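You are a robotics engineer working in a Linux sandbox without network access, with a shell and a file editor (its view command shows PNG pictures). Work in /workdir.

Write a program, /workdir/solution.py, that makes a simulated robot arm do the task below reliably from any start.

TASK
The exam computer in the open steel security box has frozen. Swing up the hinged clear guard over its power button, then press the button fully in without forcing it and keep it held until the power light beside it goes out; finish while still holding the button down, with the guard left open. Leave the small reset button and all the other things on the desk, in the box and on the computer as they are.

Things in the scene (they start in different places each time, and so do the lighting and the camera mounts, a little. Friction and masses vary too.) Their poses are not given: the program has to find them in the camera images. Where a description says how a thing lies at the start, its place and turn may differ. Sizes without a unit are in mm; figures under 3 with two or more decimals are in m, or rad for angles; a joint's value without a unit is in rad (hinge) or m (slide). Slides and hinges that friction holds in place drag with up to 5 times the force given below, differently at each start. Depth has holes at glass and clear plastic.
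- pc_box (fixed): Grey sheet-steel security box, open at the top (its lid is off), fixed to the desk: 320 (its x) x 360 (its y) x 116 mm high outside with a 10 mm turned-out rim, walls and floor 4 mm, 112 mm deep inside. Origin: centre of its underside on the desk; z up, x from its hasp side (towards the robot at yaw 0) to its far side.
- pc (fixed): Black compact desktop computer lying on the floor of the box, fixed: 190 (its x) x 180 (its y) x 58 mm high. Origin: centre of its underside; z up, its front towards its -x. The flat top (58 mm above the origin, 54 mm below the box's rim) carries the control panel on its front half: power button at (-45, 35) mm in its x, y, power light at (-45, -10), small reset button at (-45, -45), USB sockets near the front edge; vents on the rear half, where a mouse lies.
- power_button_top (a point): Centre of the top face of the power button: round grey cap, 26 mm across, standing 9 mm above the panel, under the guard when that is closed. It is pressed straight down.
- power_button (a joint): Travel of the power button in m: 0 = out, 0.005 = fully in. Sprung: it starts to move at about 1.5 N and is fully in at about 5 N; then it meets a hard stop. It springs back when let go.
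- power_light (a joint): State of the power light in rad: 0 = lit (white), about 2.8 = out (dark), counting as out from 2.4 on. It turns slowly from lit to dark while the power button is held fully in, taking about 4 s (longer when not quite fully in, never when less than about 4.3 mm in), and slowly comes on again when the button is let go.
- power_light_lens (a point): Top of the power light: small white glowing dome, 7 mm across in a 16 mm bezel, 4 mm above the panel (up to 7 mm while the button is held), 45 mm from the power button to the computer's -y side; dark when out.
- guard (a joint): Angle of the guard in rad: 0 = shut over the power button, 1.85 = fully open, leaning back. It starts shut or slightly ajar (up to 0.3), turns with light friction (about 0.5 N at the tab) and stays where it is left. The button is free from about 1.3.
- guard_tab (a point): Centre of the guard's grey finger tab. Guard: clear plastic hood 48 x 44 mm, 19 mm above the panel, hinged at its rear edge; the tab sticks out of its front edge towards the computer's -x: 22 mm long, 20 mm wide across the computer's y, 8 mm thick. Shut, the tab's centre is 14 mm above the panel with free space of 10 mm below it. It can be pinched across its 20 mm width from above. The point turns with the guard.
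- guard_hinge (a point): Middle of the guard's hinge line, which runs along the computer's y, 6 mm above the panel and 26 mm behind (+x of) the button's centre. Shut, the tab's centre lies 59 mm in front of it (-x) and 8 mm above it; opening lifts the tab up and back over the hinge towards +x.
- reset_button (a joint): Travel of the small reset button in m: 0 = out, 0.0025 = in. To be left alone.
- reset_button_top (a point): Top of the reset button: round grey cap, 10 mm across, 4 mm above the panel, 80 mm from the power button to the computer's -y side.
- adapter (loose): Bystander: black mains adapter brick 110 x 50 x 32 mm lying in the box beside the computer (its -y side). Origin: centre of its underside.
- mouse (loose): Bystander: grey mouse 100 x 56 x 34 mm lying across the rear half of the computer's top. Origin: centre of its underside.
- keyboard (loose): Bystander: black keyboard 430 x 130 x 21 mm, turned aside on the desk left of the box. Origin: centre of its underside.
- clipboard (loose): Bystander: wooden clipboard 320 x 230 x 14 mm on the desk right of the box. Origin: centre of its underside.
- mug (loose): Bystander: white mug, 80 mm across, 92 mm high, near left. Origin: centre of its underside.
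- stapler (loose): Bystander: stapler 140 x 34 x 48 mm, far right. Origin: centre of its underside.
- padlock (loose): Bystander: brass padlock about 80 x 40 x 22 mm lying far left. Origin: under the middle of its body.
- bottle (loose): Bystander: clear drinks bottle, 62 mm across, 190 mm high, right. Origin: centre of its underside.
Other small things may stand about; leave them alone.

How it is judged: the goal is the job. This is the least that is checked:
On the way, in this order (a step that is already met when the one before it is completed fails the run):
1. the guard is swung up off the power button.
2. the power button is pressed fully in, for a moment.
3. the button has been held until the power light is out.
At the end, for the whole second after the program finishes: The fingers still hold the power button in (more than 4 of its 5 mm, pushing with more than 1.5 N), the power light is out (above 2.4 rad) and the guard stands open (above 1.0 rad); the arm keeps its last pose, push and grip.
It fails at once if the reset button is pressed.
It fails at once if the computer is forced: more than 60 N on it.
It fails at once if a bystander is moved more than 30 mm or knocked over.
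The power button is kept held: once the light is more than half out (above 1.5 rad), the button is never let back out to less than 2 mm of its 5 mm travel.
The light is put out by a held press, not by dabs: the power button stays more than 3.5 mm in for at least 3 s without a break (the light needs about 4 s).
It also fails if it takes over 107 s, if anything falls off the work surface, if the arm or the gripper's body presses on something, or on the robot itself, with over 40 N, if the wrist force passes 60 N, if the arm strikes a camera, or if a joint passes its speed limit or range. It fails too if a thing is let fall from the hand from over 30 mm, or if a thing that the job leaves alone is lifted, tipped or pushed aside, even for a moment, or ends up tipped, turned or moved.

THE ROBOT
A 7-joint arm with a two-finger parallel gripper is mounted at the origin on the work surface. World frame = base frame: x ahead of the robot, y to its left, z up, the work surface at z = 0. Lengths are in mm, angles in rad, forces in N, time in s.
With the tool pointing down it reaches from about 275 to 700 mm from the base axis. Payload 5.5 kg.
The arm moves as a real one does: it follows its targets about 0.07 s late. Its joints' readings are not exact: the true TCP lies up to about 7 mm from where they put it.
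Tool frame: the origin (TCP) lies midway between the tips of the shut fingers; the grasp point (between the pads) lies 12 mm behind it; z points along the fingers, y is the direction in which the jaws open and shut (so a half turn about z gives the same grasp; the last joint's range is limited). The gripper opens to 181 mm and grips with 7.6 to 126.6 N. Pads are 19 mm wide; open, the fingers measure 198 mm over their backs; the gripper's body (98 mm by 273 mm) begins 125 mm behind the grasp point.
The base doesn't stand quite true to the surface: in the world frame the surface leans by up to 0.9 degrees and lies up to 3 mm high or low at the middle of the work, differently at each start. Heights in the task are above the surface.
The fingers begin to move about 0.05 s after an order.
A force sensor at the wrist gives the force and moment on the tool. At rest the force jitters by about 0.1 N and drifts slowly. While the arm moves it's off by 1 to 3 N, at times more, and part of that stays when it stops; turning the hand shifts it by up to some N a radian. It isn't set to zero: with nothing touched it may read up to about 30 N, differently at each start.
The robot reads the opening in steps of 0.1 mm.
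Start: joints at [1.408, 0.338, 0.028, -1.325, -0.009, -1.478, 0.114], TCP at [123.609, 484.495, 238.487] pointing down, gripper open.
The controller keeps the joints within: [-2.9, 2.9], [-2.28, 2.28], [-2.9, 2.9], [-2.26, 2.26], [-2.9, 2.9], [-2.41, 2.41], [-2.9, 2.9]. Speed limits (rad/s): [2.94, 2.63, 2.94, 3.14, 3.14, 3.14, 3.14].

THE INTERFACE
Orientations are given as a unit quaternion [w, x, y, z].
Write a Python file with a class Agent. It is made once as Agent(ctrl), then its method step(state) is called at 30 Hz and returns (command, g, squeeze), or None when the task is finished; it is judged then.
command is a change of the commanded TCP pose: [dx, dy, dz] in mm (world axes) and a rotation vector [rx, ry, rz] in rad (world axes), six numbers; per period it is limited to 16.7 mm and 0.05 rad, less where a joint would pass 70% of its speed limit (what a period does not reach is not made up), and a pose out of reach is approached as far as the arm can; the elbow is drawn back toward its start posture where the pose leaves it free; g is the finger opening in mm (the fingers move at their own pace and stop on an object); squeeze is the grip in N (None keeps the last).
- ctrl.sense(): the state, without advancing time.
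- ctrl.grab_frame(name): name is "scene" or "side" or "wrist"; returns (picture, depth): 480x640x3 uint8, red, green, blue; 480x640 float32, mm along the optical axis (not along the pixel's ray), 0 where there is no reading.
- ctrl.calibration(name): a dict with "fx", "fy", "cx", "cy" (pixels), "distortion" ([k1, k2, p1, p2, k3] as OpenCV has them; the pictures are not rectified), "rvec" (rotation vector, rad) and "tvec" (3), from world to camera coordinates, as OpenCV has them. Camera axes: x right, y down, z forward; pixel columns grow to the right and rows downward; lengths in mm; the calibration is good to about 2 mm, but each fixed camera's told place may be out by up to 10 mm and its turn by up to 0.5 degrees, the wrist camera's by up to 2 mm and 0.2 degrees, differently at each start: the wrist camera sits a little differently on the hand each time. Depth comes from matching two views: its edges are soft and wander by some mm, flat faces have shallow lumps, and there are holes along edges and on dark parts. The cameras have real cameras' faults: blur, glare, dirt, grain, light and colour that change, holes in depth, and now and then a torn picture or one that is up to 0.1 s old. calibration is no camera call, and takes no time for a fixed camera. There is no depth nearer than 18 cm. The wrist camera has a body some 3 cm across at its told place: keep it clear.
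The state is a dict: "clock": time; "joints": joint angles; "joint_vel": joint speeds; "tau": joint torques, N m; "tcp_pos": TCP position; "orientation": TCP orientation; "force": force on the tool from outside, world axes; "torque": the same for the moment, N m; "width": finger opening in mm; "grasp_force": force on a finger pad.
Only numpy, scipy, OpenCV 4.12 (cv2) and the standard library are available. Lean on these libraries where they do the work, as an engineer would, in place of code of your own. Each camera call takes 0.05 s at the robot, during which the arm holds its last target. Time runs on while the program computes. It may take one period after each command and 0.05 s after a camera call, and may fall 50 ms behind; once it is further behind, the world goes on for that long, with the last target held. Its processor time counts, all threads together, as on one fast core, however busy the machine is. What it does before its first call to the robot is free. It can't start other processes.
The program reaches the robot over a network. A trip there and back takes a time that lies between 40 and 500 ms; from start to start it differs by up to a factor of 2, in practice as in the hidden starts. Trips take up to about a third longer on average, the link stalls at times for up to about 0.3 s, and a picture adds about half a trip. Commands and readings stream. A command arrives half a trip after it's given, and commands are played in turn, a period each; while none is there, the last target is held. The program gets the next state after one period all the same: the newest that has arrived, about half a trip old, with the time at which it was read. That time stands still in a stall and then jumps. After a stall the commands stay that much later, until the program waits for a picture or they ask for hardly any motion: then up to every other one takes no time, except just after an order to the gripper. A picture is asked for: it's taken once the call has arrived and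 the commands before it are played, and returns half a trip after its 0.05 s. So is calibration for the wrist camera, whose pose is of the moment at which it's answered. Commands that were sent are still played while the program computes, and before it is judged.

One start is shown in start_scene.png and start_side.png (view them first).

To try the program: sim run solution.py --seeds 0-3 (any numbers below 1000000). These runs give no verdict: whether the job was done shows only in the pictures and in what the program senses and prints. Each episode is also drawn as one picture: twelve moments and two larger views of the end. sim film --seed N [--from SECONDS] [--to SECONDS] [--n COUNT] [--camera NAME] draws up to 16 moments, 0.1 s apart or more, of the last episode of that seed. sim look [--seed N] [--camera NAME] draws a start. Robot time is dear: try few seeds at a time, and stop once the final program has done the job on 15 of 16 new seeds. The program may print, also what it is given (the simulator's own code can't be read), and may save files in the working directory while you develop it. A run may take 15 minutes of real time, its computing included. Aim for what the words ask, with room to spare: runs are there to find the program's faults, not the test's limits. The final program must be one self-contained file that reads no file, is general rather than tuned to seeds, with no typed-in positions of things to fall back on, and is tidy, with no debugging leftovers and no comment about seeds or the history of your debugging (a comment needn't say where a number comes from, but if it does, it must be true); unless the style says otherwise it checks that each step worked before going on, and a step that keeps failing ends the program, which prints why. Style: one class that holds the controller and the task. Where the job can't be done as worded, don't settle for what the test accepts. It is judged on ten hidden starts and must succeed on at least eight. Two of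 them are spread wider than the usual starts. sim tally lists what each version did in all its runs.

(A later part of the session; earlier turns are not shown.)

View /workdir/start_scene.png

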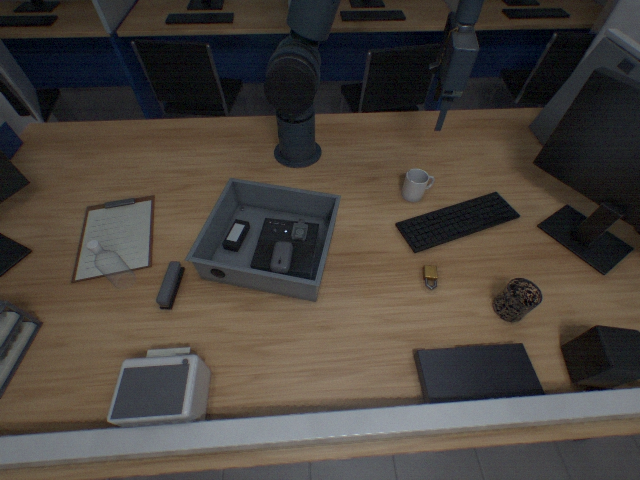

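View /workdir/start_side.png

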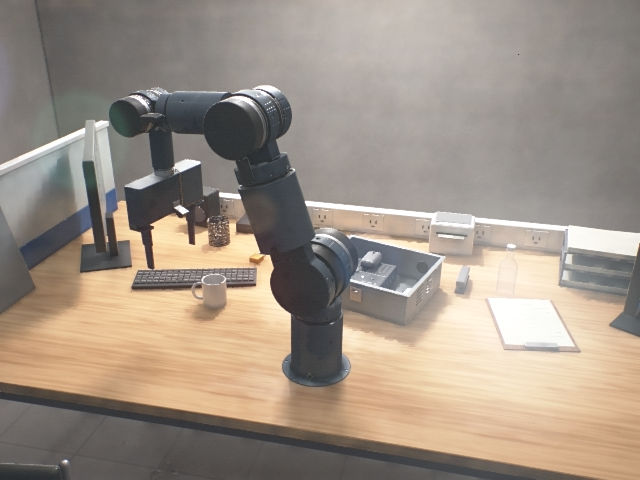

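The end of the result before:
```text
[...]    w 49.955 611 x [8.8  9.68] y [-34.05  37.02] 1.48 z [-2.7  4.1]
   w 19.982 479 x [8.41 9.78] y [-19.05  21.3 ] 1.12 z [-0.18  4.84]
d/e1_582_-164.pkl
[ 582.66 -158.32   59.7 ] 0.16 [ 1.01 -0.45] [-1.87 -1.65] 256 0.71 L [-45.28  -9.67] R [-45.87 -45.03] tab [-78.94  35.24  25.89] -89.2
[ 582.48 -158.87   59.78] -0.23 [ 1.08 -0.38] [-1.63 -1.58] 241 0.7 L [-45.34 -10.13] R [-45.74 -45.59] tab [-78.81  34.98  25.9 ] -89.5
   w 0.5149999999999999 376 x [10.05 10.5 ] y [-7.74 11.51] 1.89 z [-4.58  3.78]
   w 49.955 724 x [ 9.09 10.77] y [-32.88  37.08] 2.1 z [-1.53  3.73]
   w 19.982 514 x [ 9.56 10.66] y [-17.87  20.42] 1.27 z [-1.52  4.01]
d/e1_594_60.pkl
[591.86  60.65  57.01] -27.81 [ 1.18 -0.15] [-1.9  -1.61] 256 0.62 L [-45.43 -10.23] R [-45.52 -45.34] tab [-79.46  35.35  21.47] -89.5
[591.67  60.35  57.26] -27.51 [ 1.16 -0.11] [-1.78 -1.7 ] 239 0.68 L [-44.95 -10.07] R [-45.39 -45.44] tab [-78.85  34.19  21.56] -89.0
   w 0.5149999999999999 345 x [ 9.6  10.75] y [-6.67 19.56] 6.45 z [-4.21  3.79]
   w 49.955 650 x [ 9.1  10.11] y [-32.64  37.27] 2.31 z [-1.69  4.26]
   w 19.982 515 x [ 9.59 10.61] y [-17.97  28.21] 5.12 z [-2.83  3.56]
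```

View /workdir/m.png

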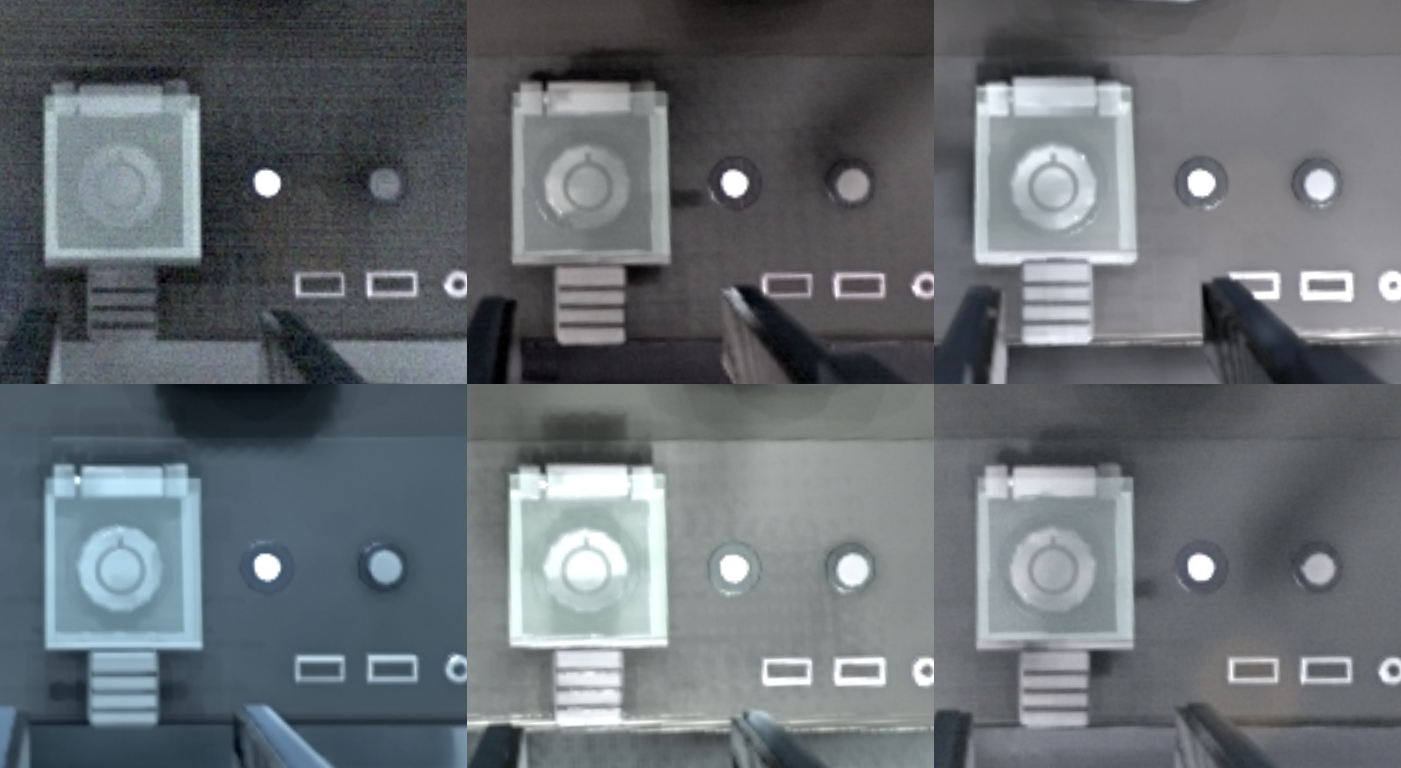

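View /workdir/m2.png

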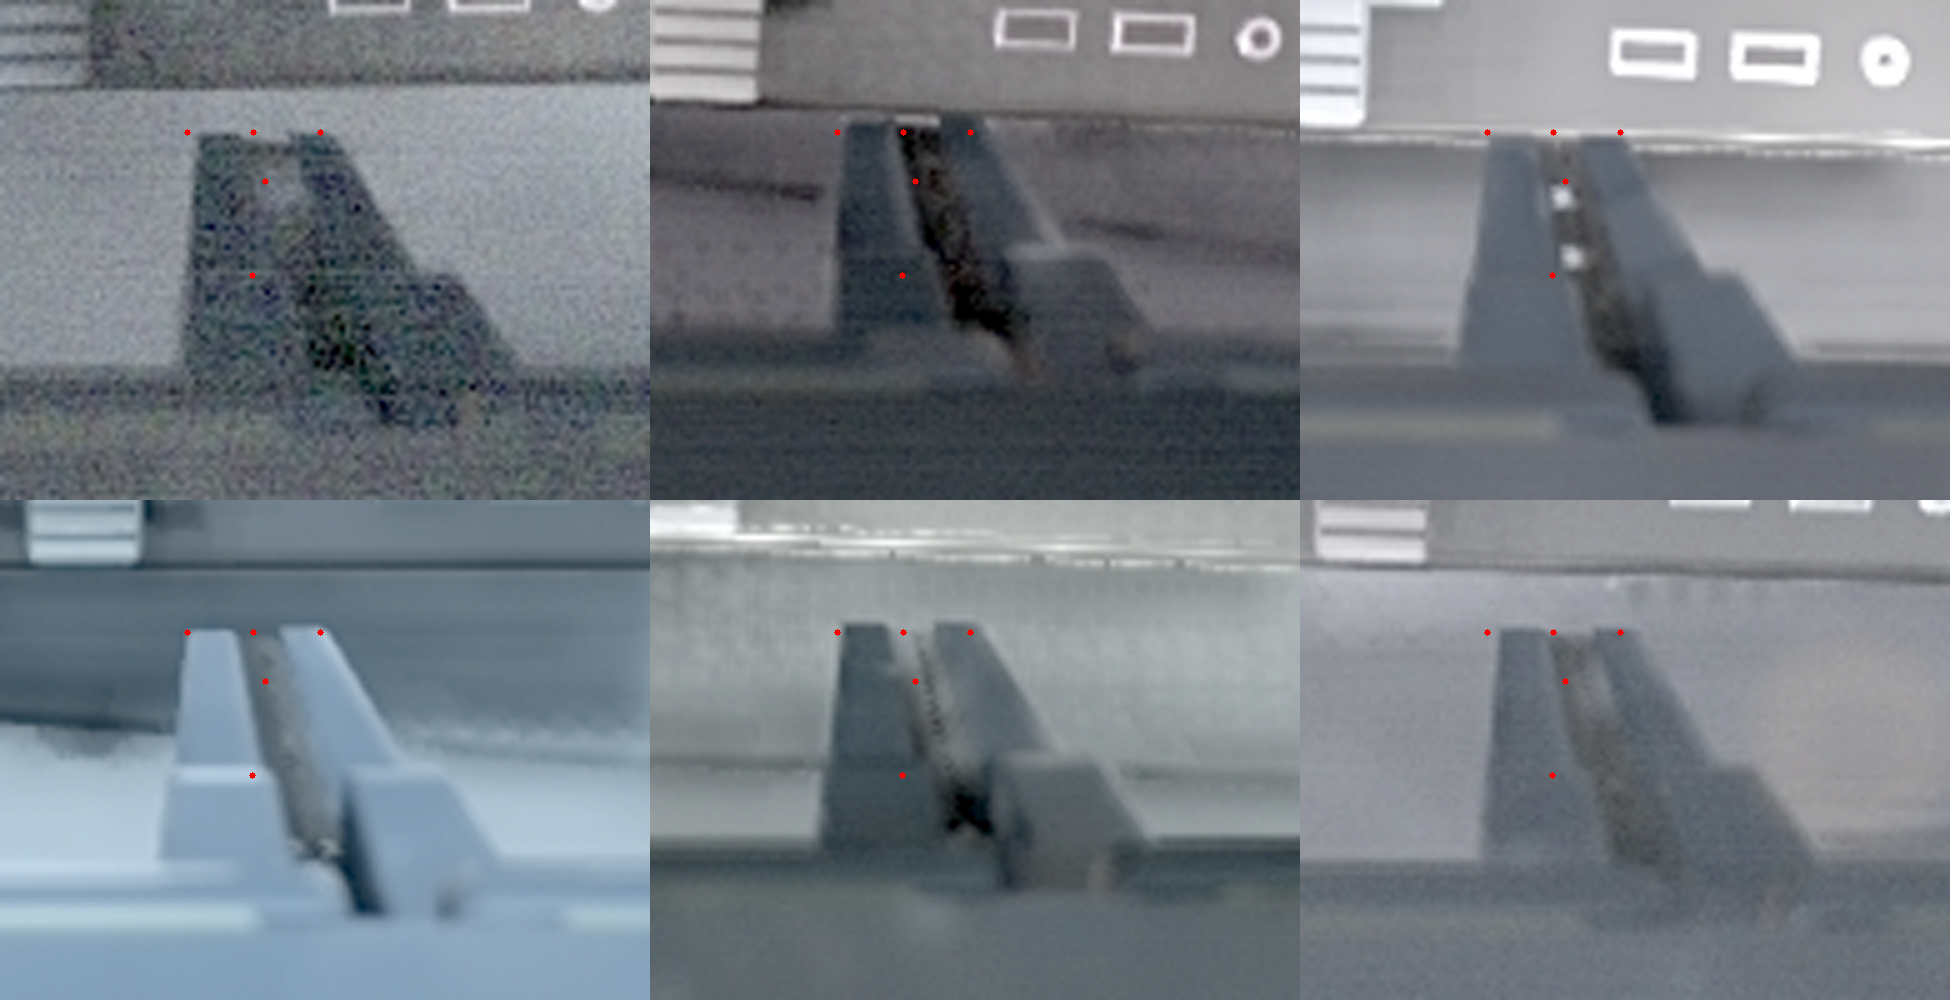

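```bash
cd /workdir; cat > solution.py <<'E'
"""Swing up the guard over a computer's power button and hold the button until the light is out.

Units are mm, rad, N and s. The "panel frame" has the computer's axes and its origin
in the middle of the computer's top face.
"""
import cv2
import numpy as np
from scipy.optimize import least_squares
from scipy.spatial.transform import Rotation

DT = 1 / 30
STILL = np.zeros(6)

# The computer, in the panel frame.
PANEL_HEIGHT = 62.0  # above the desk
PANEL_HALF = np.array([95.0, 90.0])
BUTTON = np.array([-45.0, 35.0, 9.0])
BUTTON_TRAVEL = 5.0
LIGHT = np.array([-45.0, -10.0, 3.0])
HINGE = np.array([-19.0, 35.0, 6.0])
HOOD_HALF = np.array([24.0, 22.0])

# The guard, measured from its hinge: along the tab, and square to it.
TAB_WIDTH = 20.0
TAB_TOP = 12.0
PINCH_ALONG, PINCH_ABOVE = 63.0, 8.0
GUARD_AIM = 1.78
GUARD_CLEAR = 1.5

# The hand.
PAD_HALF_WIDTH = 9.5
PINCH_DEPTH = 8.0  # of the fingertips below the pinched point
JAWS_OPEN = 44.0
PINCH_FORCE = 10.0
LOOKOUT = np.array([-85.0, 25.0, 100.0])  # TCP in the panel frame, above the rim and the open guard
TRANSIT_HEIGHT = 260.0

HOLD_FORCE = 9.0
HOLD_BAND = 1.5
BUMP_FORCE = 15.0


class Failure(Exception):
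    """A step could not be done; the message says why."""


def yaw_matrix(yaw):
    return Rotation.from_euler("z", yaw).as_matrix()


class Frame:
    """A rigid frame in the world."""

    def __init__(self, origin, axes):
        self.origin, self.axes = origin, axes

    def world(self, local):
        return self.origin + np.asarray(local, float) @ self.axes.T

    def local(self, world):
        return (world - self.origin) @ self.axes


class View:
    """A picture with its depth and the geometry of its camera."""

    def __init__(self, picture, depth, cal):
        self.grey = cv2.cvtColor(picture, cv2.COLOR_RGB2GRAY).astype(np.float32)
        self.depth = depth
        self.matrix = np.array([[cal["fx"], 0, cal["cx"]], [0, cal["fy"], cal["cy"]], [0, 0, 1.0]])
        self.distortion = np.asarray(cal["distortion"], float)
        axes = Rotation.from_rotvec(cal["rvec"]).as_matrix().T
        self.camera = Frame(-axes @ cal["tvec"], axes)

    def cloud(self, stride):
        """World points of every stride-th pixel that has a depth."""
        v, u = np.multiply(np.nonzero(self.depth[::stride, ::stride]), stride)
        rays = cv2.undistortPoints(np.c_[u, v].astype(float)[:, None], self.matrix, self.distortion)[:, 0]
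        return self.camera.world(np.c_[rays, np.ones(len(u))] * self.depth[v, u, None])

    def sample(self, image, grid):
        """The image's values where a 2-D grid of world points is seen."""
        pixels, _ = cv2.projectPoints(self.camera.local(grid).reshape(-1, 3), np.zeros(3), np.zeros(3),
                                      self.matrix, self.distortion)
        return cv2.remap(image, pixels.reshape(*grid.shape[:2], 2).astype(np.float32), None, cv2.INTER_NEAREST)

    def surface(self, grid):
        """The surface points seen in the directions of a grid of world points; NaN at holes."""
        depth = self.sample(self.depth, grid)
        scale = np.where(depth > 0, depth, np.nan) / self.camera.local(grid)[..., 2]
        return self.camera.origin + (grid - self.camera.origin) * scale[..., None]


def fit_plane(points, bands):
    """(a, b, c) of the dominant near-level plane z = a x + b y + c, refitted in narrowing bands."""
    if len(points) < 200:
        raise Failure("too little depth to fit a plane")
    design = np.c_[points[:, :2], np.ones(len(points))]
    plane = np.array([0, 0, np.median(points[:, 2])])
    for band in bands:
        near = np.abs(points[:, 2] - design @ plane) < band
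        plane = np.linalg.lstsq(design[near], points[near, 2], rcond=None)[0]
    return plane


def find_panel(view):
    """Rough panel frame from the scene camera: a plateau of the computer's size with a hole at the guard."""
    cell, half = 4.0, 40
    points = view.cloud(4)
    desk = fit_plane(points[np.all(np.abs(points - [450, 0, 0]) < [400, 600, 45], axis=1)], (20, 10, 6))
    x, y = np.meshgrid(np.arange(50, 980, cell), np.arange(-580, 580, cell))
    grid = np.dstack([x, y, desk[0] * x + desk[1] * y + desk[2] + PANEL_HEIGHT])
    rise = view.surface(grid)[..., 2] - grid[..., 2]
    level, low = np.abs(rise) < 9, rise < -20
    hole = view.sample(view.depth, grid + [0, 0, TAB_TOP]) == 0

    def share(image, mask):
        return cv2.matchTemplate(image.astype(np.float32), (mask / mask.sum()).astype(np.float32), cv2.TM_CCORR)

    patch = np.dstack(np.meshgrid(*[np.arange(-half, half + 1) * cell] * 2))
    best, panel = 0.0, None
    for yaw in np.radians(np.arange(-90, 91, 4)):
        xy = patch @ yaw_matrix(yaw)[:2, :2]
        top = np.all(np.abs(xy) < PANEL_HALF, axis=2)
        ring = np.all(np.abs(xy) < PANEL_HALF + 20, axis=2) & ~top
        hood = np.all(np.abs(xy - BUTTON[:2]) < HOOD_HALF, axis=2)
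        front = top & ~hood & (xy[..., 0] < 0)
        score = (share(level, front) + 0.5 * share(level, top) - 0.7 * share(level, ring)
                 - share(low, top) + 0.5 * share(hole, hood))
        _, peak, _, (col, row) = cv2.minMaxLoc(score)
        if peak > best:
            best, panel = peak, Frame(grid[row + half, col + half], yaw_matrix(yaw))
    if best < 1.0:
        raise Failure("no computer in the scene camera's picture")
    return panel


def refine_panel(view, rough):
    """Panel frame from the wrist camera: the plane of the computer's top, then its outline."""
    points = view.cloud(3)
    plane = fit_plane(points[np.all(np.abs(rough.local(points)) < [85, 80, 25], axis=1)], (6, 3, 1.5))
    normal = np.r_[-plane[:2], 1] / np.hypot(1, np.linalg.norm(plane[:2]))
    tilt, _ = Rotation.align_vectors(normal, rough.axes[:, 2])
    flat = Frame(np.r_[rough.origin[:2], plane @ np.r_[rough.origin[:2], 1]], tilt.as_matrix() @ rough.axes)

    edges = []  # rows of: x, y, the axis the edge is square to, its side
    for axis, side in ((0, 1), (0, -1), (1, 1), (1, -1)):
        across, along = np.meshgrid(np.arange(-30, 30, 0.5), np.arange(-70, 70, 2.0))
        grid = np.zeros((*across.shape, 3))
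        grid[..., axis], grid[..., 1 - axis] = side * (PANEL_HALF[axis] + across), along
        for line, height in zip(grid, flat.local(view.surface(flat.world(grid)))[..., 2]):
            top, low = np.flatnonzero(np.abs(height) < 4), np.flatnonzero(height < -15)
            top = top[top < low[0]] if len(low) else []
            if len(top) > 5 and low[0] - top[-1] < 12:
                edges.append((*(line[top[-1], :2] + line[low[0], :2]) / 2, axis, side))
    edges = np.reshape(edges, (-1, 4))
    axis = edges[:, 2].astype(int)
    if np.bincount(axis, minlength=2).min() < 30:
        raise Failure("the computer's outline is not visible")

    def misfit(p):  # shift in x and y, turn, and the amount by which soft depth edges grow the outline
        xy = (edges[:, :2] - p[:2]) @ yaw_matrix(p[2])[:2, :2]
        return xy[np.arange(len(xy)), axis] * edges[:, 3] - PANEL_HALF[axis] - p[3]

    fit = least_squares(misfit, np.zeros(4), loss="soft_l1", f_scale=0.5)
    if np.percentile(np.abs(fit.fun), 75) > 2 or abs(fit.x[3]) > 5:
        raise Failure("the outline seen is not the computer's")
    return Frame(flat.world([*fit.x[:2], 0]), flat.axes @ yaw_matrix(fit.x[2]))


def guard_angle(view, panel):
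    """The guard's angle, from the depth of its tab."""
    x, y, z = (panel.local(view.cloud(1)) - HINGE).T
    radius, bearing = np.hypot(x, z), np.arctan2(z, -x)
    tab = (np.abs(y) < 7) & (radius > 53) & (radius < 73) & (bearing > 0.08) & (bearing < 2.2)
    if tab.sum() < 25:
        raise Failure("the guard's tab is not visible")
    return float(np.median(bearing[tab] - np.arcsin(TAB_TOP / radius[tab])))


def light_levels(view, panel):
    """Grey levels of the brightest spot on the power light and of the panel around it."""
    x, y = np.meshgrid(*[np.arange(-12, 12.1, 0.5)] * 2)
    patch = view.sample(view.grey, panel.world(LIGHT + np.dstack([x, y, 0 * x])))
    radius = np.hypot(x, y)
    return float(cv2.blur(patch, (5, 5))[radius < 5].max()), float(np.median(patch[radius > 9]))


def pinch_point(angle):
    """The TCP, in the panel frame, that holds the tab with the guard at this angle."""
    spot = Rotation.from_euler("y", angle).apply([-PINCH_ALONG, 0, PINCH_ABOVE])
    return HINGE + spot - [0, 0, PINCH_DEPTH]


def ease(duration):
    """Progress from 0 to 1, one value a period, starting and stopping gently."""
    return (1 - np.cos(np.linspace(0, np.pi, int(max(duration, 0.3) / DT) + 1)[1:])) / 2


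class Agent:
    """Runs the task as a generator that yields one command a period."""

    def __init__(self, ctrl):
        self.ctrl = ctrl
        self.state = ctrl.sense()
        self.position = np.array(self.state["tcp_pos"], float)  # commanded
        self.rotation = Rotation.from_quat(np.roll(self.state["orientation"], -1))
        self.opening = JAWS_OPEN
        self.free_force = np.array(self.state["force"], float)  # the reading with nothing touched
        self.panel = None
        self.task = self.run()

    def step(self, state):
        self.state = state
        try:
            return next(self.task), self.opening, PINCH_FORCE
        except StopIteration:
            return None
        except Failure as why:
            print(f"Stopped: {why}")
            return None

    # Motion

    def load(self):
        return self.state["force"] - self.free_force

    def wait(self, seconds):
        for _ in range(round(seconds / DT)):
            yield STILL

    def settle(self, seconds=0.3):
        """Wait until all commands are played, so that the readings are of the arm at rest."""
        yield from self.wait(seconds)
        self.ctrl.calibration("wrist")  # answered only after the commands before it
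        yield STILL

    def mean_force(self):
        readings = []
        for _ in range(6):
            yield STILL
            readings.append(self.state["force"])
        return np.mean(readings, axis=0)

    def tare(self):
        self.free_force = yield from self.mean_force()

    def command(self, position, rotation=None):
        rotation = self.rotation if rotation is None else rotation
        change = np.r_[position - self.position, (rotation * self.rotation.inv()).as_rotvec()]
        self.position, self.rotation = position, rotation
        return change

    def move(self, goal, speed, rotation=None, guarded=False):
        """Straight move at a mean speed. A guarded one stops on a bump; returns whether it arrived."""
        start, start_rotation = self.position, self.rotation
        turn = np.zeros(3) if rotation is None else (rotation * start_rotation.inv()).as_rotvec()
        for s in ease(max(np.linalg.norm(goal - start) / speed, np.linalg.norm(turn) / 0.6)):
            if guarded and np.linalg.norm(self.load()) > BUMP_FORCE:
                return False
            yield self.command(start + s * (goal - start), Rotation.from_rotvec(s * turn) * start_rotation)
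        return True

    def hand_rotation(self):
        """Fingers square to the panel, jaws along the hinge, wrist camera towards the computer's rear."""
        return Rotation.from_matrix(self.panel.axes * [1, -1, -1])

    def go_to_lookout(self):
        self.opening = JAWS_OPEN
        here = self.panel.local(self.position)
        if here[2] < LOOKOUT[2] - 5:
            yield from self.move(self.panel.world([*here[:2], LOOKOUT[2]]), 70)
        yield from self.move(self.panel.world(LOOKOUT), 90, self.hand_rotation())

    # Perception

    def look(self, camera):
        return View(*self.ctrl.grab_frame(camera), self.ctrl.calibration(camera))

    def observe(self, camera, measure):
        """Apply a measurement to a fresh picture, with new pictures if it fails."""
        for _ in range(4):
            try:
                return measure(self.look(camera))
            except Failure as why:
                fault = why
            yield from self.wait(0.2)
        raise fault

    def survey(self):
        """From the lookout, update the panel frame and return the guard's angle."""
        def measure(view):
            panel = refine_panel(view, refine_panel(view, self.panel))
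            lens, around = light_levels(view, panel)
            if lens < 180 or lens < around + 15:
                raise Failure("no lit power light where the panel should have it")
            return panel, guard_angle(view, panel), lens

        yield from self.go_to_lookout()
        yield from self.wait(0.8)
        self.panel, angle, self.lit_level = yield from self.observe("wrist", measure)
        yield from self.tare()
        return angle

    # The task

    def run(self):
        self.panel = yield from self.observe("scene", find_panel)
        above = np.r_[self.panel.world(LOOKOUT)[:2], TRANSIT_HEIGHT]
        yield from self.move(above, 170, self.hand_rotation())
        yield from self.open_guard()
        yield from self.press_button()
        yield from self.hold_until_dark()
        print("Done: the power light is out, the button is held and the guard is open.")

    def open_guard(self):
        angle = yield from self.survey()
        for _ in range(3):
            if (yield from self.pinch_tab(angle)):
                yield from self.swing_guard(angle)
            self.opening = JAWS_OPEN
            yield from self.settle(0.6)
            angle = yield from self.survey()
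            if angle > GUARD_CLEAR:
                return
        raise Failure(f"the guard would not open; it stands at {angle:.2f} rad")

    def pinch_tab(self, angle):
        """Take the tab between the pads; returns whether it is held."""
        point = pinch_point(angle)
        yield from self.move(self.panel.world(point + [0, 0, 25]), 70, self.hand_rotation())
        if not (yield from self.move(self.panel.world(point), 20, guarded=True)):
            return False
        yield from self.wait(0.3)
        for self.opening in np.linspace(JAWS_OPEN, TAB_WIDTH - 8, 25):
            yield STILL
        yield from self.settle(0.4)
        return abs(self.state["width"] - TAB_WIDTH) < 3

    def swing_guard(self, angle):
        """Carry the tab round the hinge, letting it pivot between the pads."""
        for s in ease((GUARD_AIM - angle) / 0.4):
            if np.linalg.norm(self.load()) > 1.5 * BUMP_FORCE:
                break
            yield self.command(self.panel.world(pinch_point(angle + s * (GUARD_AIM - angle))))
        yield from self.wait(0.3)

    def press_button(self):
        self.opening = 0.0
        yield from self.move(self.panel.world([*BUTTON[:2], LOOKOUT[2]]), 70, self.hand_rotation())
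        if not (yield from self.move(self.panel.world(BUTTON + [0, 0, 5]), 40, guarded=True)):
            raise Failure("something is in the way above the button")
        yield from self.settle(0.8)
        yield from self.tare()
        down = -self.panel.axes[:, 2]
        while self.load()[2] < HOLD_FORCE - 2:
            if self.panel.local(self.position)[2] < BUTTON[2] - BUTTON_TRAVEL - 6:
                raise Failure("no stop")
            yield self.command(self.position + down * 1.5 * DT)

    def hold_until_dark(self):
        for _ in range(12):
            yield from self.wait(0.3)
            self.look("wrist")
E
cat > mk.sh <<'E'
cat solution.py > dbg.py; cat >> dbg.py <<'F'

import pickle,time,os
_A=Agent
class Agent(_A):
    def __init__(s,c):
        s.L=[];s.V=[];s.ev=[];super().__init__(c)
    def look(s,cam):
        im,dep=s.ctrl.grab_frame(cam);cal=s.ctrl.calibration(cam)
        s.V.append((cam,im,dep,cal,s.ctrl.sense(),s.panel and (s.panel.origin,s.panel.axes)))
        return View(im,dep,cal)
    def survey(s):
        a=yield from super().survey()
        print('survey t=%.1f ang=%.2f'%(s.state['clock'],a),s.panel.origin.round(1),np.degrees(np.arctan2(s.panel.axes[1,0],s.panel.axes[0,0])).round(1))
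        return a
    def step(s,st):
        r=super().step(st)
        g=s.task;n=''
        while g is not None and g.gi_frame is not None:
            n+=g.__name__+'/';g=g.gi_yieldfrom
        s.L.append((st,s.position,s.free_force,n,s.panel and (s.panel.origin,s.panel.axes)))
        if r is None: pickle.dump((s.L,s.V),open('d/r_%d_%d.pkl'%tuple(s.panel.origin[:2]),'wb'))
        return r
F
E
sh mk.sh; sim run dbg.py --seeds 4,8; python3 -c "import matplotlib"
```

```text
seed 4: ran (47.43 s, 0.54 s of it while the program computed)
  peaks (forces smoothed over 0.04 s; joint_speed as a share of its limit): {'wrist_N': 15.64, 'joint_speed': 0.24}
  printed:
    survey t=8.2 ang=0.14 [ 582.7 -158.2   59.6] -0.0
    survey t=21.6 ang=1.67 [ 581.  -158.8   58.9] -0.2
    Done: the power light is out, the button is held and the guard is open.
seed 8: ran (50.34 s, 0.53 s of it while the program computed)
  peaks (forces smoothed over 0.04 s; joint_speed as a share of its limit): {'wrist_N': 21.75, 'joint_speed': 0.19}
  printed:
    survey t=7.4 ang=0.28 [526.4  73.8  59.4] 15.7
    survey t=20.4 ang=1.66 [525.8  73.2  59. ] 16.3
    Done: the power light is out, the button is held and the guard is open.
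seed 4 drawn, picture: /workdir/pics/film_14_4.png
seed 8 drawn, picture: /workdir/pics/film_14_8.png
2 run
Traceback (most recent call last):
  File "<string>", line 1, in <module>
    import matplotlib
ModuleNotFoundError: No module named 'matplotlib'
```

```bash
cd /workdir; cat > a4.py <<'E'
import pickle,glob,sys
from solution import *
np.set_printoptions(precision=2,suppress=True,linewidth=160)
for f in sys.argv[2:]:
    L,V=pickle.load(open(f,'rb'));print(f)
    for i,(st,p,f0,n,pn) in enumerate(L):
        if pn is None or i%int(sys.argv[1]) : continue
        P=Frame(*pn)
        if any(k in n for k in('pinch','swing','press','hold')) or 'open_guard/settle' in n: print('%.2f'%st['clock'],n[4:].replace('open_guard/',''),P.local(p),P.local(st['tcp_pos']),(st['force']-f0)@P.axes,'%.1f %.1f'%(st['width'],st['grasp_force']))
    print([np.round(light_levels(View(*v[1:4]),Frame(*v[5]))+(v[4]['clock'],),1).tolist() for v in V[3:]])
E
python3 a4.py 9 d/r_*
```

View /workdir/pics/film_14_8.png

```text
d/r_525_73.pkl
7.57 pinch_tab/move/ [-74.44  15.11  89.07] [-73.81  12.77  95.16] [-0.01  0.08  0.02] 44.0 0.0
7.88 pinch_tab/move/ [-76.33  28.38  61.83] [-74.26  11.56  95.13] [ 0.03 -0.16  0.12] 44.0 0.0
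8.17 pinch_tab/move/ [-77.27  35.    48.2 ] [-73.41  15.59  87.29] [-0.46 -0.55  1.23] 44.0 0.0
8.41 pinch_tab/move/ [-77.27  35.    44.  ] [-76.31  26.1   62.17] [ 0.28  0.06 -0.44] 44.0 0.0
8.78 pinch_tab/move/ [-77.27  35.    35.21] [-77.26  35.88  48.06] [0.05 0.5  0.3 ] 44.0 0.0
9.06 pinch_tab/move/ [-77.27  35.    26.72] [-76.6   37.24  44.55] [0.34 0.27 0.63] 44.0 0.0
9.37 pinch_tab/move/ [-77.27  35.    23.24] [-77.17  36.31  34.59] [0.3  0.36 0.44] 44.0 0.0
9.65 pinch_tab/wait/ [-77.27  35.    23.24] [-77.2   35.56  26.76] [-0.04  0.32  0.14] 44.0 0.0
9.97 pinch_tab/ [-77.27  35.    23.24] [-77.21  35.28  23.45] [0.08 0.39 0.26] 44.0 0.0
10.20 pinch_tab/ [-77.27  35.    23.24] [-77.39  35.22  23.02] [0.14 0.28 0.29] 44.0 0.0
10.57 pinch_tab/settle/wait/ [-77.27  35.    23.24] [-77.77  35.15  22.32] [0.08 0.29 0.37] 32.5 0.0
10.88 pinch_tab/settle/wait/ [-77.27  35.    23.24] [-77.28  34.52  23.48] [ 1.44 -7.69 -3.73] 20.6 4.1
11.80 swing_guard/ [-76.9   35.    24.08] [-77.24  34.21  23.57] [ 0.77 -6.86 -2.38] 19.9 10.0
12.06 swing_guard/ [-75.24  35.    27.49] [-77.24  34.2   23.58] [ 0.78 -6.36 -2.66] 19.9 10.0
12.43 swing_guard/ [-71.93  35.    33.09] [-76.9   34.08  24.  ] [-8.02 -5.19 -0.49] 19.9 10.0
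12.65 swing_guard/ [-66.57  35.    40.08] [-76.92  34.11  24.43] [ 9.44 -5.88 -8.55] 19.9 10.0
12.94 swing_guard/ [-58.95  35.    47.37] [-75.01  34.13  29.32] [ 5.2  -5.18 -7.22] 19.9 10.0
13.32 swing_guard/ [-49.28  35.    53.82] [-69.26  34.22  38.49] [ 1.1  -4.43 -5.93] 19.9 10.0
13.53 swing_guard/ [-38.29  35.    58.51] [-62.56  34.32  45.84] [ 1.61 -5.74 -7.12] 19.9 10.0
13.92 swing_guard/ [-27.03  35.    61.  ] [-50.27  34.42  55.11] [-2.85 -4.11 -1.19] 19.9 10.0
14.19 swing_guard/ [-16.65  35.    61.46] [-40.21  34.46  59.33] [-4.02 -3.7   1.09] 19.9 10.0
14.52 swing_guard/ [-8.12 35.   60.57] [-27.82  34.51  62.1 ] [-3.76 -3.08  3.32] 19.9 10.0
14.75 swing_guard/ [-2.05 35.   59.2 ] [-19.51  34.57  62.62] [-3.58 -3.29  2.24] 19.9 10.0
15.12 swing_guard/ [ 1.27 35.   58.18] [-8.11 34.62 61.54] [-2.36 -3.27  6.1 ] 19.9 10.0
15.41 swing_guard/wait/ [ 1.91 35.   57.96] [-2.28 34.64 60.22] [-1.95 -3.07  5.82] 19.9 10.0
15.72 settle/wait/ [ 1.91 35.   57.96] [ 0.95 34.64 59.25] [-1.65 -3.3   5.79] 19.9 10.0
15.92 settle/wait/ [ 1.91 35.   57.96] [ 1.55 34.64 59.04] [-1.74 -3.28  6.52] 19.9 10.0
20.52 press_button/move/ [-73.22  28.7  100.21] [-84.07  26.52 100.62] [-0.05 -0.03  0.  ] 44.0 0.0
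20.86 press_button/move/ [-46.32  34.71 100.01] [-84.07  26.52 100.62] [-0.    0.02 -0.03] 44.0 0.0
21.10 press_button/move/ [-45.    35.    97.49] [-82.69  26.47  99.58] [-2.12  0.26 -0.72] 25.5 0.0
21.43 press_button/move/ [-45.    35.    87.41] [-48.71  37.31  98.66] [ 0.81  0.43 -0.23] 0.5 0.0
21.70 press_button/move/ [-45.    35.    71.49] [-44.52  35.99  98.51] [-0.27 -0.1  -0.15] 0.5 0.0
21.98 press_button/move/ [-45.    35.    52.79] [-43.2   35.81  94.4 ] [-0.39 -0.27 -0.2 ] 0.5 0.0
22.34 press_button/move/ [-45.    35.    34.89] [-44.42  33.77  75.26] [-0.07 -0.46 -0.23] 0.5 0.0
22.59 press_button/move/ [-45.    35.    21.25] [-44.67  33.65  59.59] [ 0.2   0.02 -0.15] 0.5 0.0
22.90 press_button/move/ [-45.    35.    14.47] [-44.84  34.97  40.29] [-0.05 -0.16 -0.13] 0.5 0.0
23.23 press_button/settle/wait/ [-45.  35.  14.] [-44.88  35.17  23.66] [-0.16 -0.22  0.07] 0.5 0.0
23.55 press_button/settle/wait/ [-45.  35.  14.] [-44.88  35.21  15.26] [-0.07 -0.42 -0.04] 0.5 0.0
23.77 press_button/settle/wait/ [-45.  35.  14.] [-44.91  35.22  14.38] [-0.15 -0.21 -0.03] 0.5 0.0
24.62 press_button/ [-45.   35.   13.9] [-45.3  35.2  14. ] [0.09 0.01 0.03] 0.5 0.0
24.95 press_button/ [-45.    35.    13.45] [-45.3  35.2  14. ] [-0.11  0.04  0.05] 0.5 0.0
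25.22 press_button/ [-45.  35.  13.] [-45.4   34.95  14.07] [-0.02 -0.04 -0.03] 0.5 0.0
25.44 press_button/ [-45.    35.    12.55] [-45.    35.34  14.04] [ 0.2  -0.05 -0.09] 0.5 0.0
25.79 press_button/ [-45.   35.   12.1] [-44.71  35.28  13.29] [-0.15  0.05 -0.09] 0.5 0.0
26.06 press_button/ [-45.    35.    11.65] [-44.49  34.92  13.27] [-0.03  0.07  0.05] 0.5 0.0
26.34 press_button/ [-45.   35.   11.2] [-44.12  35.47  12.81] [ 0.06  0.17 -0.22] 0.5 0.0
26.75 press_button/ [-45.    35.    10.75] [-43.73  34.78  12.46] [ 0.21 -0.14  0.13] 0.5 0.0
26.98 press_button/ [-45.   35.   10.3] [-44.77  35.17  11.58] [-0.02  0.08 -0.14] 0.5 0.0
27.35 press_button/ [-45.    35.     9.85] [-44.3   35.5   11.44] [ 0.09  0.14 -0.04] 0.5 0.0
27.65 press_button/ [-45.   35.    9.4] [-45.08  34.97  10.38] [-0.1   0.12 -0.05] 0.5 0.0
27.92 press_button/ [-45.    35.     8.95] [-44.71  35.19  10.27] [-0.08  0.04  0.07] 0.5 0.0
28.19 press_button/ [-45.   35.    8.5] [-44.55  35.19   9.92] [ 0.13 -0.03  0.08] 0.5 0.0
28.50 press_button/ [-45.    35.     8.05] [-44.93  35.51   9.23] [-0.56  0.1   0.68] 0.5 0.4
28.80 press_button/ [-45.   35.    7.6] [-44.6   35.28   8.97] [-0.77  1.03  1.5 ] 0.5 0.7
29.14 press_button/ [-45.    35.     7.15] [-44.7   35.17   8.36] [ 1.51 -0.96  1.85] 0.5 0.9
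29.44 press_button/ [-45.   35.    6.7] [-44.71  35.18   8.08] [-0.3  -0.18  1.95] 0.5 1.0
29.71 press_button/ [-45.    35.     6.25] [-44.74  35.16   7.54] [1.5  0.39 2.51] 0.5 1.2
30.05 press_button/ [-45.   35.    5.8] [-44.73  35.21   6.98] [ 1.42 -2.18  2.9 ] 0.5 1.4
30.34 press_button/ [-45.    35.     5.35] [-44.74  35.19   6.72] [ 1.12 -0.62  3.08] 0.5 1.5
30.62 press_button/ [-45.   35.    4.9] [-44.76  35.18   6.04] [2.59 0.07 3.52] 0.5 1.8
30.94 press_button/ [-45.    35.     4.45] [-44.72  35.16   5.73] [0.56 0.54 3.77] 0.5 1.9
31.21 press_button/ [-45.  35.   4.] [-44.75  35.2    5.3 ] [ 2.52 -1.85  4.08] 0.5 2.0
31.54 press_button/ [-45.    35.     3.55] [-44.77  35.2    4.75] [ 2.76 -0.45  4.41] 0.5 2.2
31.85 press_button/ [-45.   35.    3.1] [-44.78  35.21   4.29] [ 2.71 -0.86  4.68] 0.5 2.4
32.10 hold_until_dark/wait/ [-45.   35.    2.9] [-44.76  35.26   4.09] [ 1.44 -3.27 10.35] 0.5 5.3
33.57 hold_until_dark/wait/ [-45.   35.    2.9] [-44.75  35.25   3.89] [-0.94 -2.01 21.48] 0.5 10.8
34.95 hold_until_dark/wait/ [-45.   35.    2.9] [-44.74  35.25   3.89] [-0.99 -1.99 21.46] 0.5 10.8
36.31 hold_until_dark/wait/ [-45.   35.    2.9] [-44.74  35.22   3.9 ] [-0.8   0.42 21.22] 0.5 10.7
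37.73 hold_until_dark/wait/ [-45.   35.    2.9] [-44.74  35.22   3.9 ] [-0.83  0.29 21.26] 0.5 10.7
39.12 hold_until_dark/wait/ [-45.   35.    2.9] [-44.74  35.22   3.9 ] [-0.79  0.33 21.21] 0.5 10.7
40.44 hold_until_dark/wait/ [-45.   35.    2.9] [-44.74  35.22   3.9 ] [-0.72  0.29 21.31] 0.5 10.7
41.79 hold_until_dark/wait/ [-45.   35.    2.9] [-44.74  35.22   3.9 ] [-0.8   0.39 21.32] 0.5 10.7
43.22 hold_until_dark/wait/ [-45.   35.    2.9] [-44.74  35.21   3.9 ] [-0.78  0.31 21.35] 0.5 10.7
44.54 hold_until_dark/wait/ [-45.   35.    2.9] [-44.74  35.22   3.9 ] [-0.73  0.36 21.32] 0.5 10.7
46.01 hold_until_dark/wait/ [-45.   35.    2.9] [-44.74  35.22   3.9 ] [-0.64  0.34 21.42] 0.5 10.7
47.44 hold_until_dark/wait/ [-45.   35.    2.9] [-44.74  35.22   3.9 ] [-0.62  0.21 21.33] 0.5 10.7
[[209.3, 169.0, 33.4], [211.3, 173.0, 34.8], [199.9, 160.0, 36.2], [206.9, 166.0, 37.6], [206.3, 166.0, 39.0], [207.0, 166.0, 40.3], [199.5, 160.0, 41.7], [192.9, 153.0, 43.0], [209.6, 169.0, 44.4], [203.1, 163.0, 45.9], [202.1, 162.0, 47.3], [206.0, 165.0, 48.8]]
d/r_581_-158.pkl
8.31 pinch_tab/move/ [-88.34  17.41 108.1 ] [-88.31  17.53 110.13] [ 0.02 -0.06 -0.01] 44.0 0.0
8.60 pinch_tab/move/ [-85.85  22.87  86.82] [-89.1   16.01 110.05] [-0.27 -0.46 -0.26] 44.0 0.0
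8.86 pinch_tab/move/ [-82.24  30.76  56.11] [-86.96  18.51 105.92] [-0.28 -0.2   0.35] 44.0 0.0
9.21 pinch_tab/move/ [-80.32  34.95  39.77] [-84.59  24.    75.72] [-0.   -0.01  0.58] 44.0 0.0
9.51 pinch_tab/move/ [-80.3   35.    36.82] [-81.49  33.1   46.63] [ 0.17 -0.07 -0.15] 44.0 0.0
9.82 pinch_tab/move/ [-80.3   35.    28.68] [-79.88  36.96  39.  ] [ 0.2  -0.23  0.38] 44.0 0.0
10.09 pinch_tab/move/ [-80.3   35.    19.66] [-79.78  36.25  35.3 ] [-0.18 -0.01  0.16] 44.0 0.0
10.41 pinch_tab/move/ [-80.3   35.    14.77] [-79.97  35.31  26.07] [-0.28  0.19 -0.16] 44.0 0.0
10.70 pinch_tab/wait/ [-80.3   35.    14.59] [-80.28  35.29  17.64] [ 0.11 -0.    0.07] 44.0 0.0
11.02 pinch_tab/ [-80.3   35.    14.59] [-80.31  35.29  14.71] [0.09 0.2  0.35] 44.0 0.0
11.30 pinch_tab/ [-80.3   35.    14.59] [-80.66  35.32  13.91] [-0.08  0.13  0.27] 43.6 0.0
11.62 pinch_tab/ [-80.3   35.    14.59] [-80.92  35.36  13.39] [-0.11  0.18  0.07] 31.9 0.0
11.82 pinch_tab/settle/wait/ [-80.3   35.    14.59] [-80.29  35.28  14.72] [0.04 0.1  0.32] 23.6 0.0
12.62 swing_guard/ [-80.19  35.    15.  ] [-80.23  34.73  15.08] [ 1.61 -5.81 -2.47] 20.0 10.0
12.92 swing_guard/ [-79.36  35.    17.75] [-80.23  34.73  15.08] [ 1.5  -5.89 -2.48] 20.0 10.0
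13.25 swing_guard/ [-77.44  35.    22.85] [-79.95  34.61  15.66] [-8.16 -3.19 -1.1 ] 20.0 10.0
13.52 swing_guard/ [-74.    35.    29.76] [-79.83  34.83  16.84] [10.08 -7.92 -6.8 ] 20.0 10.0
13.81 swing_guard/ [-68.59  35.    37.68] [-78.35  34.85  21.98] [ 6.72 -7.63 -6.57] 20.0 10.0
14.12 swing_guard/ [-61.03  35.    45.61] [-75.08  34.86  29.53] [ 2.86 -6.5  -5.71] 20.0 10.0
14.44 swing_guard/ [-51.53  35.    52.54] [-68.39  34.88  39.56] [ 1.19 -6.63 -5.22] 20.0 10.0
14.73 swing_guard/ [-40.76  35.    57.66] [-58.93  34.91  49.41] [ 2.31 -6.08 -8.63] 20.0 10.0
15.05 swing_guard/ [-29.67  35.    60.6 ] [-49.2   34.86  55.9 ] [-1.78 -5.37 -4.13] 19.9 10.0
15.32 swing_guard/ [-19.29  35.    61.51] [-39.61  34.82  59.86] [-3.47 -4.8   1.74] 19.9 10.0
15.60 swing_guard/ [-10.49  35.    60.93] [-29.66  34.76  62.21] [-3.5  -4.46  1.14] 19.9 10.0
15.94 swing_guard/ [-3.86 35.   59.67] [-18.04  34.69  62.86] [-3.24 -4.83  2.01] 19.9 10.0
16.23 swing_guard/ [ 0.31 35.   58.5 ] [-9.98 34.65 62.06] [-2.87 -5.26  4.49] 19.9 10.0
16.53 swing_guard/ [ 1.89 35.   57.97] [-4.49 34.6  60.96] [-2.7  -5.27  2.99] 19.9 10.0
16.75 swing_guard/wait/ [ 1.91 35.   57.96] [-1.5  34.57 60.14] [-2.56 -5.2   3.17] 19.9 10.0
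17.12 settle/wait/ [ 1.91 35.   57.96] [ 0.44 34.55 59.53] [-2.64 -5.17  3.5 ] 19.9 10.0
17.44 settle/wait/ [ 1.91 35.   57.96] [ 0.77 34.88 59.42] [-0.31 -0.22  0.26] 24.6 0.0
21.59 press_button/move/ [-82.32  25.59 100.61] [-83.82  25.59 100.88] [ 0.05 -0.01  0.04] 44.0 0.0
21.90 press_button/move/ [-55.7   32.3  100.17] [-83.81  25.59 100.88] [ 0.13  0.02 -0.02] 44.0 0.0
22.16 press_button/move/ [-45.    35.    99.53] [-83.36  25.92  99.06] [-1.48  0.27 -0.87] 25.5 0.0
22.44 press_button/move/ [-45.    35.    92.75] [-53.97  33.77  98.43] [ 0.93  0.89 -0.53] 0.5 0.0
22.75 press_button/move/ [-45.    35.    79.11] [-45.04  35.61  97.99] [-0.02  0.03 -0.01] 0.5 0.0
23.09 press_button/move/ [-45.    35.    61.21] [-43.51  36.2   92.03] [-0.24 -0.04 -0.01] 0.5 0.0
23.39 press_button/move/ [-45.    35.    42.51] [-44.05  35.63  76.38] [ 0.13 -0.25 -0.2 ] 0.5 0.0
23.68 press_button/move/ [-45.    35.    26.59] [-44.87  34.02  57.48] [ 0.03 -0.68  0.62] 0.5 0.0
23.98 press_button/move/ [-45.    35.    16.51] [-44.94  35.02  38.86] [-0.07 -0.19 -0.3 ] 0.5 0.0
24.30 press_button/settle/wait/ [-45.  35.  14.] [-44.95  35.23  23.34] [ 0.09 -0.   -0.09] 0.5 0.0
24.57 press_button/settle/wait/ [-45.  35.  14.] [-44.95  35.27  15.86] [ 0.09  0.28 -0.23] 0.5 0.0
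24.89 press_button/settle/wait/ [-45.  35.  14.] [-44.95  35.27  14.38] [ 0.04  0.05 -0.02] 0.5 0.0
25.61 press_button/tare/mean_force/ [-45.  35.  14.] [-45.06  35.3   14.41] [0.12 0.01 0.  ] 0.5 0.0
25.88 press_button/ [-45.    35.    13.65] [-45.06  35.29  14.41] [-0.13  0.05 -0.05] 0.5 0.0
26.22 press_button/ [-45.   35.   13.2] [-45.28  35.32  13.89] [-0.08  0.05 -0.11] 0.5 0.0
26.52 press_button/ [-45.    35.    12.75] [-44.88  35.36  13.87] [-0.25 -0.03 -0.06] 0.5 0.0
26.82 press_button/ [-45.   35.   12.3] [-44.44  35.36  13.75] [-0.11 -0.   -0.16] 0.5 0.0
27.08 press_button/ [-45.    35.    11.85] [-44.23  35.44  13.19] [-0.1   0.12 -0.1 ] 0.5 0.0
27.37 press_button/ [-45.   35.   11.4] [-44.71  34.92  12.86] [-0.07  0.31 -0.15] 0.5 0.0
27.72 press_button/ [-45.    35.    10.95] [-44.86  35.01  12.05] [-1.21 -0.89  1.66] 0.5 0.8
28.01 press_button/ [-45.   35.   10.5] [-44.79  35.34  11.65] [-0.07 -1.56  1.9 ] 0.5 0.9
28.31 press_button/ [-45.    35.    10.05] [-44.81  35.48  11.01] [0.63 0.99 2.33] 0.5 1.2
28.60 press_button/ [-45.   35.    9.6] [-44.8   35.48  10.81] [0.74 1.12 2.59] 0.5 1.2
28.92 press_button/ [-45.    35.     9.15] [-44.79  35.48  10.41] [-0.03  1.08  2.94] 0.5 1.4
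29.21 press_button/ [-45.   35.    8.7] [-44.82  35.33   9.79] [0.27 2.9  3.14] 0.5 1.6
29.48 press_button/ [-45.    35.     8.25] [-44.84  35.34   9.41] [1.3  2.37 3.42] 0.5 1.7
29.79 press_button/ [-45.   35.    7.8] [-44.83  35.35   8.83] [0.44 1.25 3.87] 0.5 1.9
30.10 press_button/ [-45.    35.     7.35] [-44.83  35.39   8.46] [ 1.19 -1.25  4.07] 0.5 2.1
30.32 press_button/ [-45.   35.    6.9] [-44.83  35.39   8.35] [ 0.64 -1.2   4.14] 0.5 2.1
30.71 press_button/ [-45.    35.     6.45] [-44.84  35.33   7.47] [1.51 1.09 4.72] 0.5 2.4
31.02 hold_until_dark/wait/ [-45.    35.     6.25] [-44.81  35.32   7.35] [ 0.04  1.86 10.05] 0.5 5.2
32.14 hold_until_dark/wait/ [-45.    35.     6.25] [-44.8   35.31   7.26] [-1.22  2.56 15.05] 0.5 7.7
33.46 hold_until_dark/wait/ [-45.    35.     6.25] [-44.79  35.3    7.27] [-1.26  2.58 14.93] 0.5 7.7
34.76 hold_until_dark/wait/ [-45.    35.     6.25] [-44.8   35.31   7.26] [-1.21  2.48 15.05] 0.5 7.7
36.00 hold_until_dark/wait/ [-45.    35.     6.25] [-44.79  35.31   7.27] [-1.22  2.51 15.02] 0.5 7.7
37.27 hold_until_dark/wait/ [-45.    35.     6.25] [-44.82  35.3    7.3 ] [ 0.6   3.34 12.61] 0.5 6.4
38.44 hold_until_dark/wait/ [-45.    35.     6.25] [-44.83  35.3    7.3 ] [ 0.71  3.32 12.52] 0.5 6.4
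39.75 hold_until_dark/wait/ [-45.    35.     6.25] [-44.83  35.3    7.3 ] [ 0.65  3.32 12.52] 0.5 6.4
41.08 hold_until_dark/wait/ [-45.    35.     6.25] [-44.83  35.3    7.3 ] [ 0.6   3.32 12.55] 0.5 6.4
42.38 hold_until_dark/wait/ [-45.    35.     6.25] [-44.82  35.29   7.31] [ 0.64  3.29 12.53] 0.5 6.4
43.62 hold_until_dark/wait/ [-45.    35.     6.25] [-44.83  35.29   7.3 ] [ 0.69  3.33 12.56] 0.5 6.4
44.91 hold_until_dark/wait/ [-45.    35.     6.25] [-44.82  35.3    7.31] [ 0.79  3.32 12.54] 0.5 6.4
[[203.8, 150.0, 32.0], [202.1, 149.0, 33.3], [206.5, 151.0, 34.6], [206.7, 153.0, 35.9], [207.2, 150.0, 37.1], [212.0, 157.0, 38.4], [206.2, 152.0, 39.6], [206.0, 152.0, 41.0], [206.2, 151.0, 42.2], [206.1, 151.0, 43.5], [203.4, 149.0, 44.8], [206.0, 150.0, 46.0]]
```

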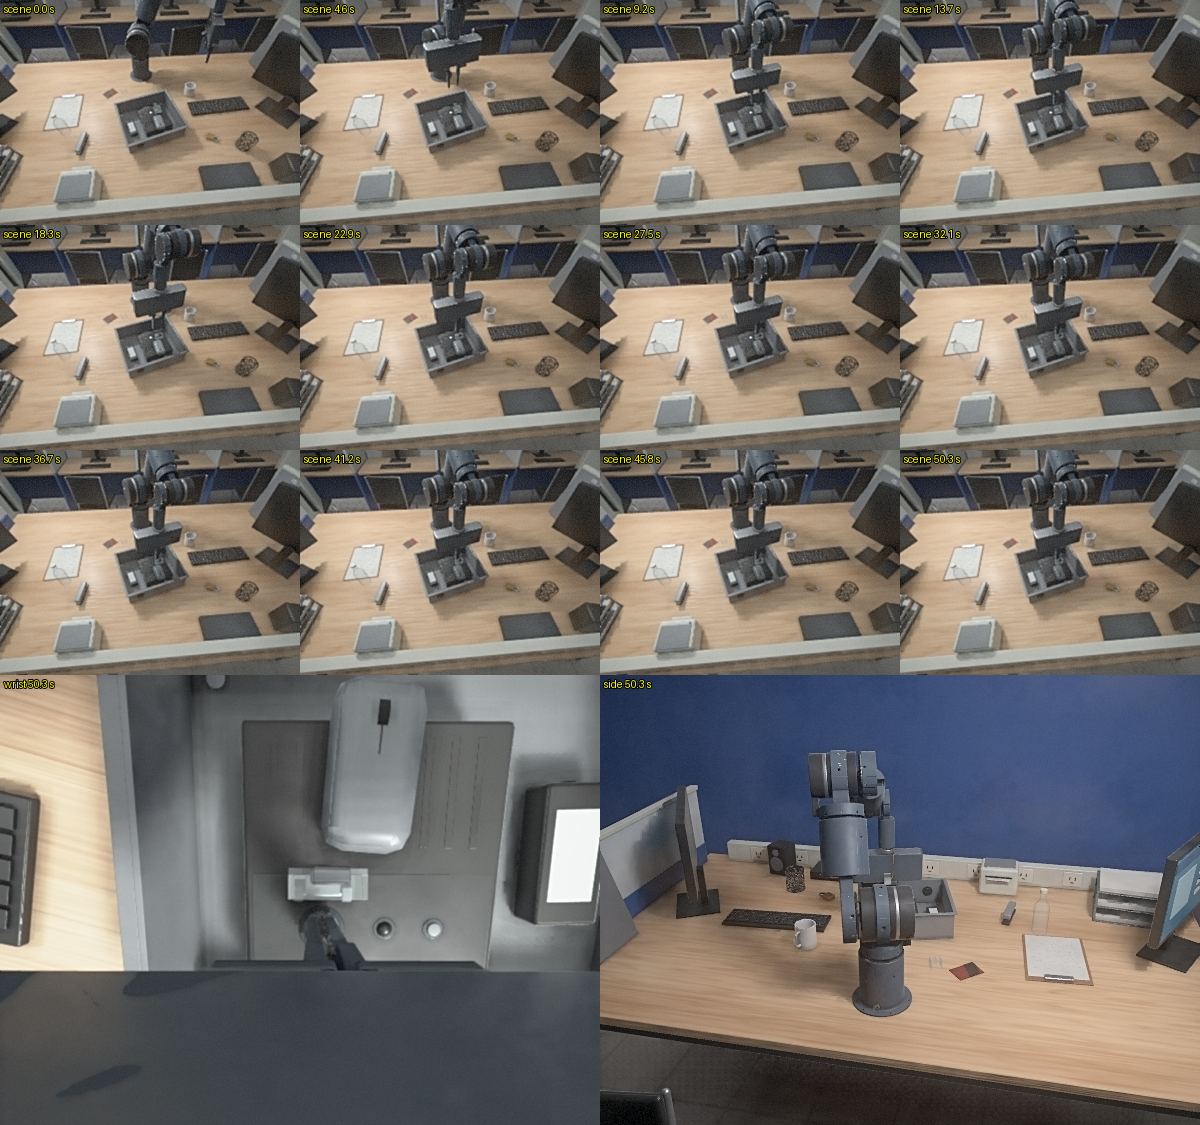

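```bash
cd /workdir; cat > a5.py <<'E'
import pickle,glob,sys
from solution import *
rows=[]
for f in sys.argv[1:]:
    L,V=pickle.load(open(f,'rb'));r=[]
    for v in V[2:13]:
        w=View(*v[1:4]);P=Frame(*v[5]);y,x=np.meshgrid(*[np.arange(12,-12,-.15)]*2)
        im=w.sample(v[1],P.world(LIGHT+np.dstack([x,y,0*x])))[...,::-1].copy()
        cv2.putText(im,'%.1f'%v[4]['clock'],(2,12),0,.45,(0,0,255));r.append(im)
    r+=[r[0]*0]*(11-len(r));rows.append(np.hstack(r))
cv2.imwrite('m.png',np.vstack(rows))
E
python3 a5.py d/r_*; sim film --seed 8 --from 10 --to 18 --n 12 --camera wrist
```

View /workdir/m.png

```text
picture: /workdir/pics/part_0_8.png
```

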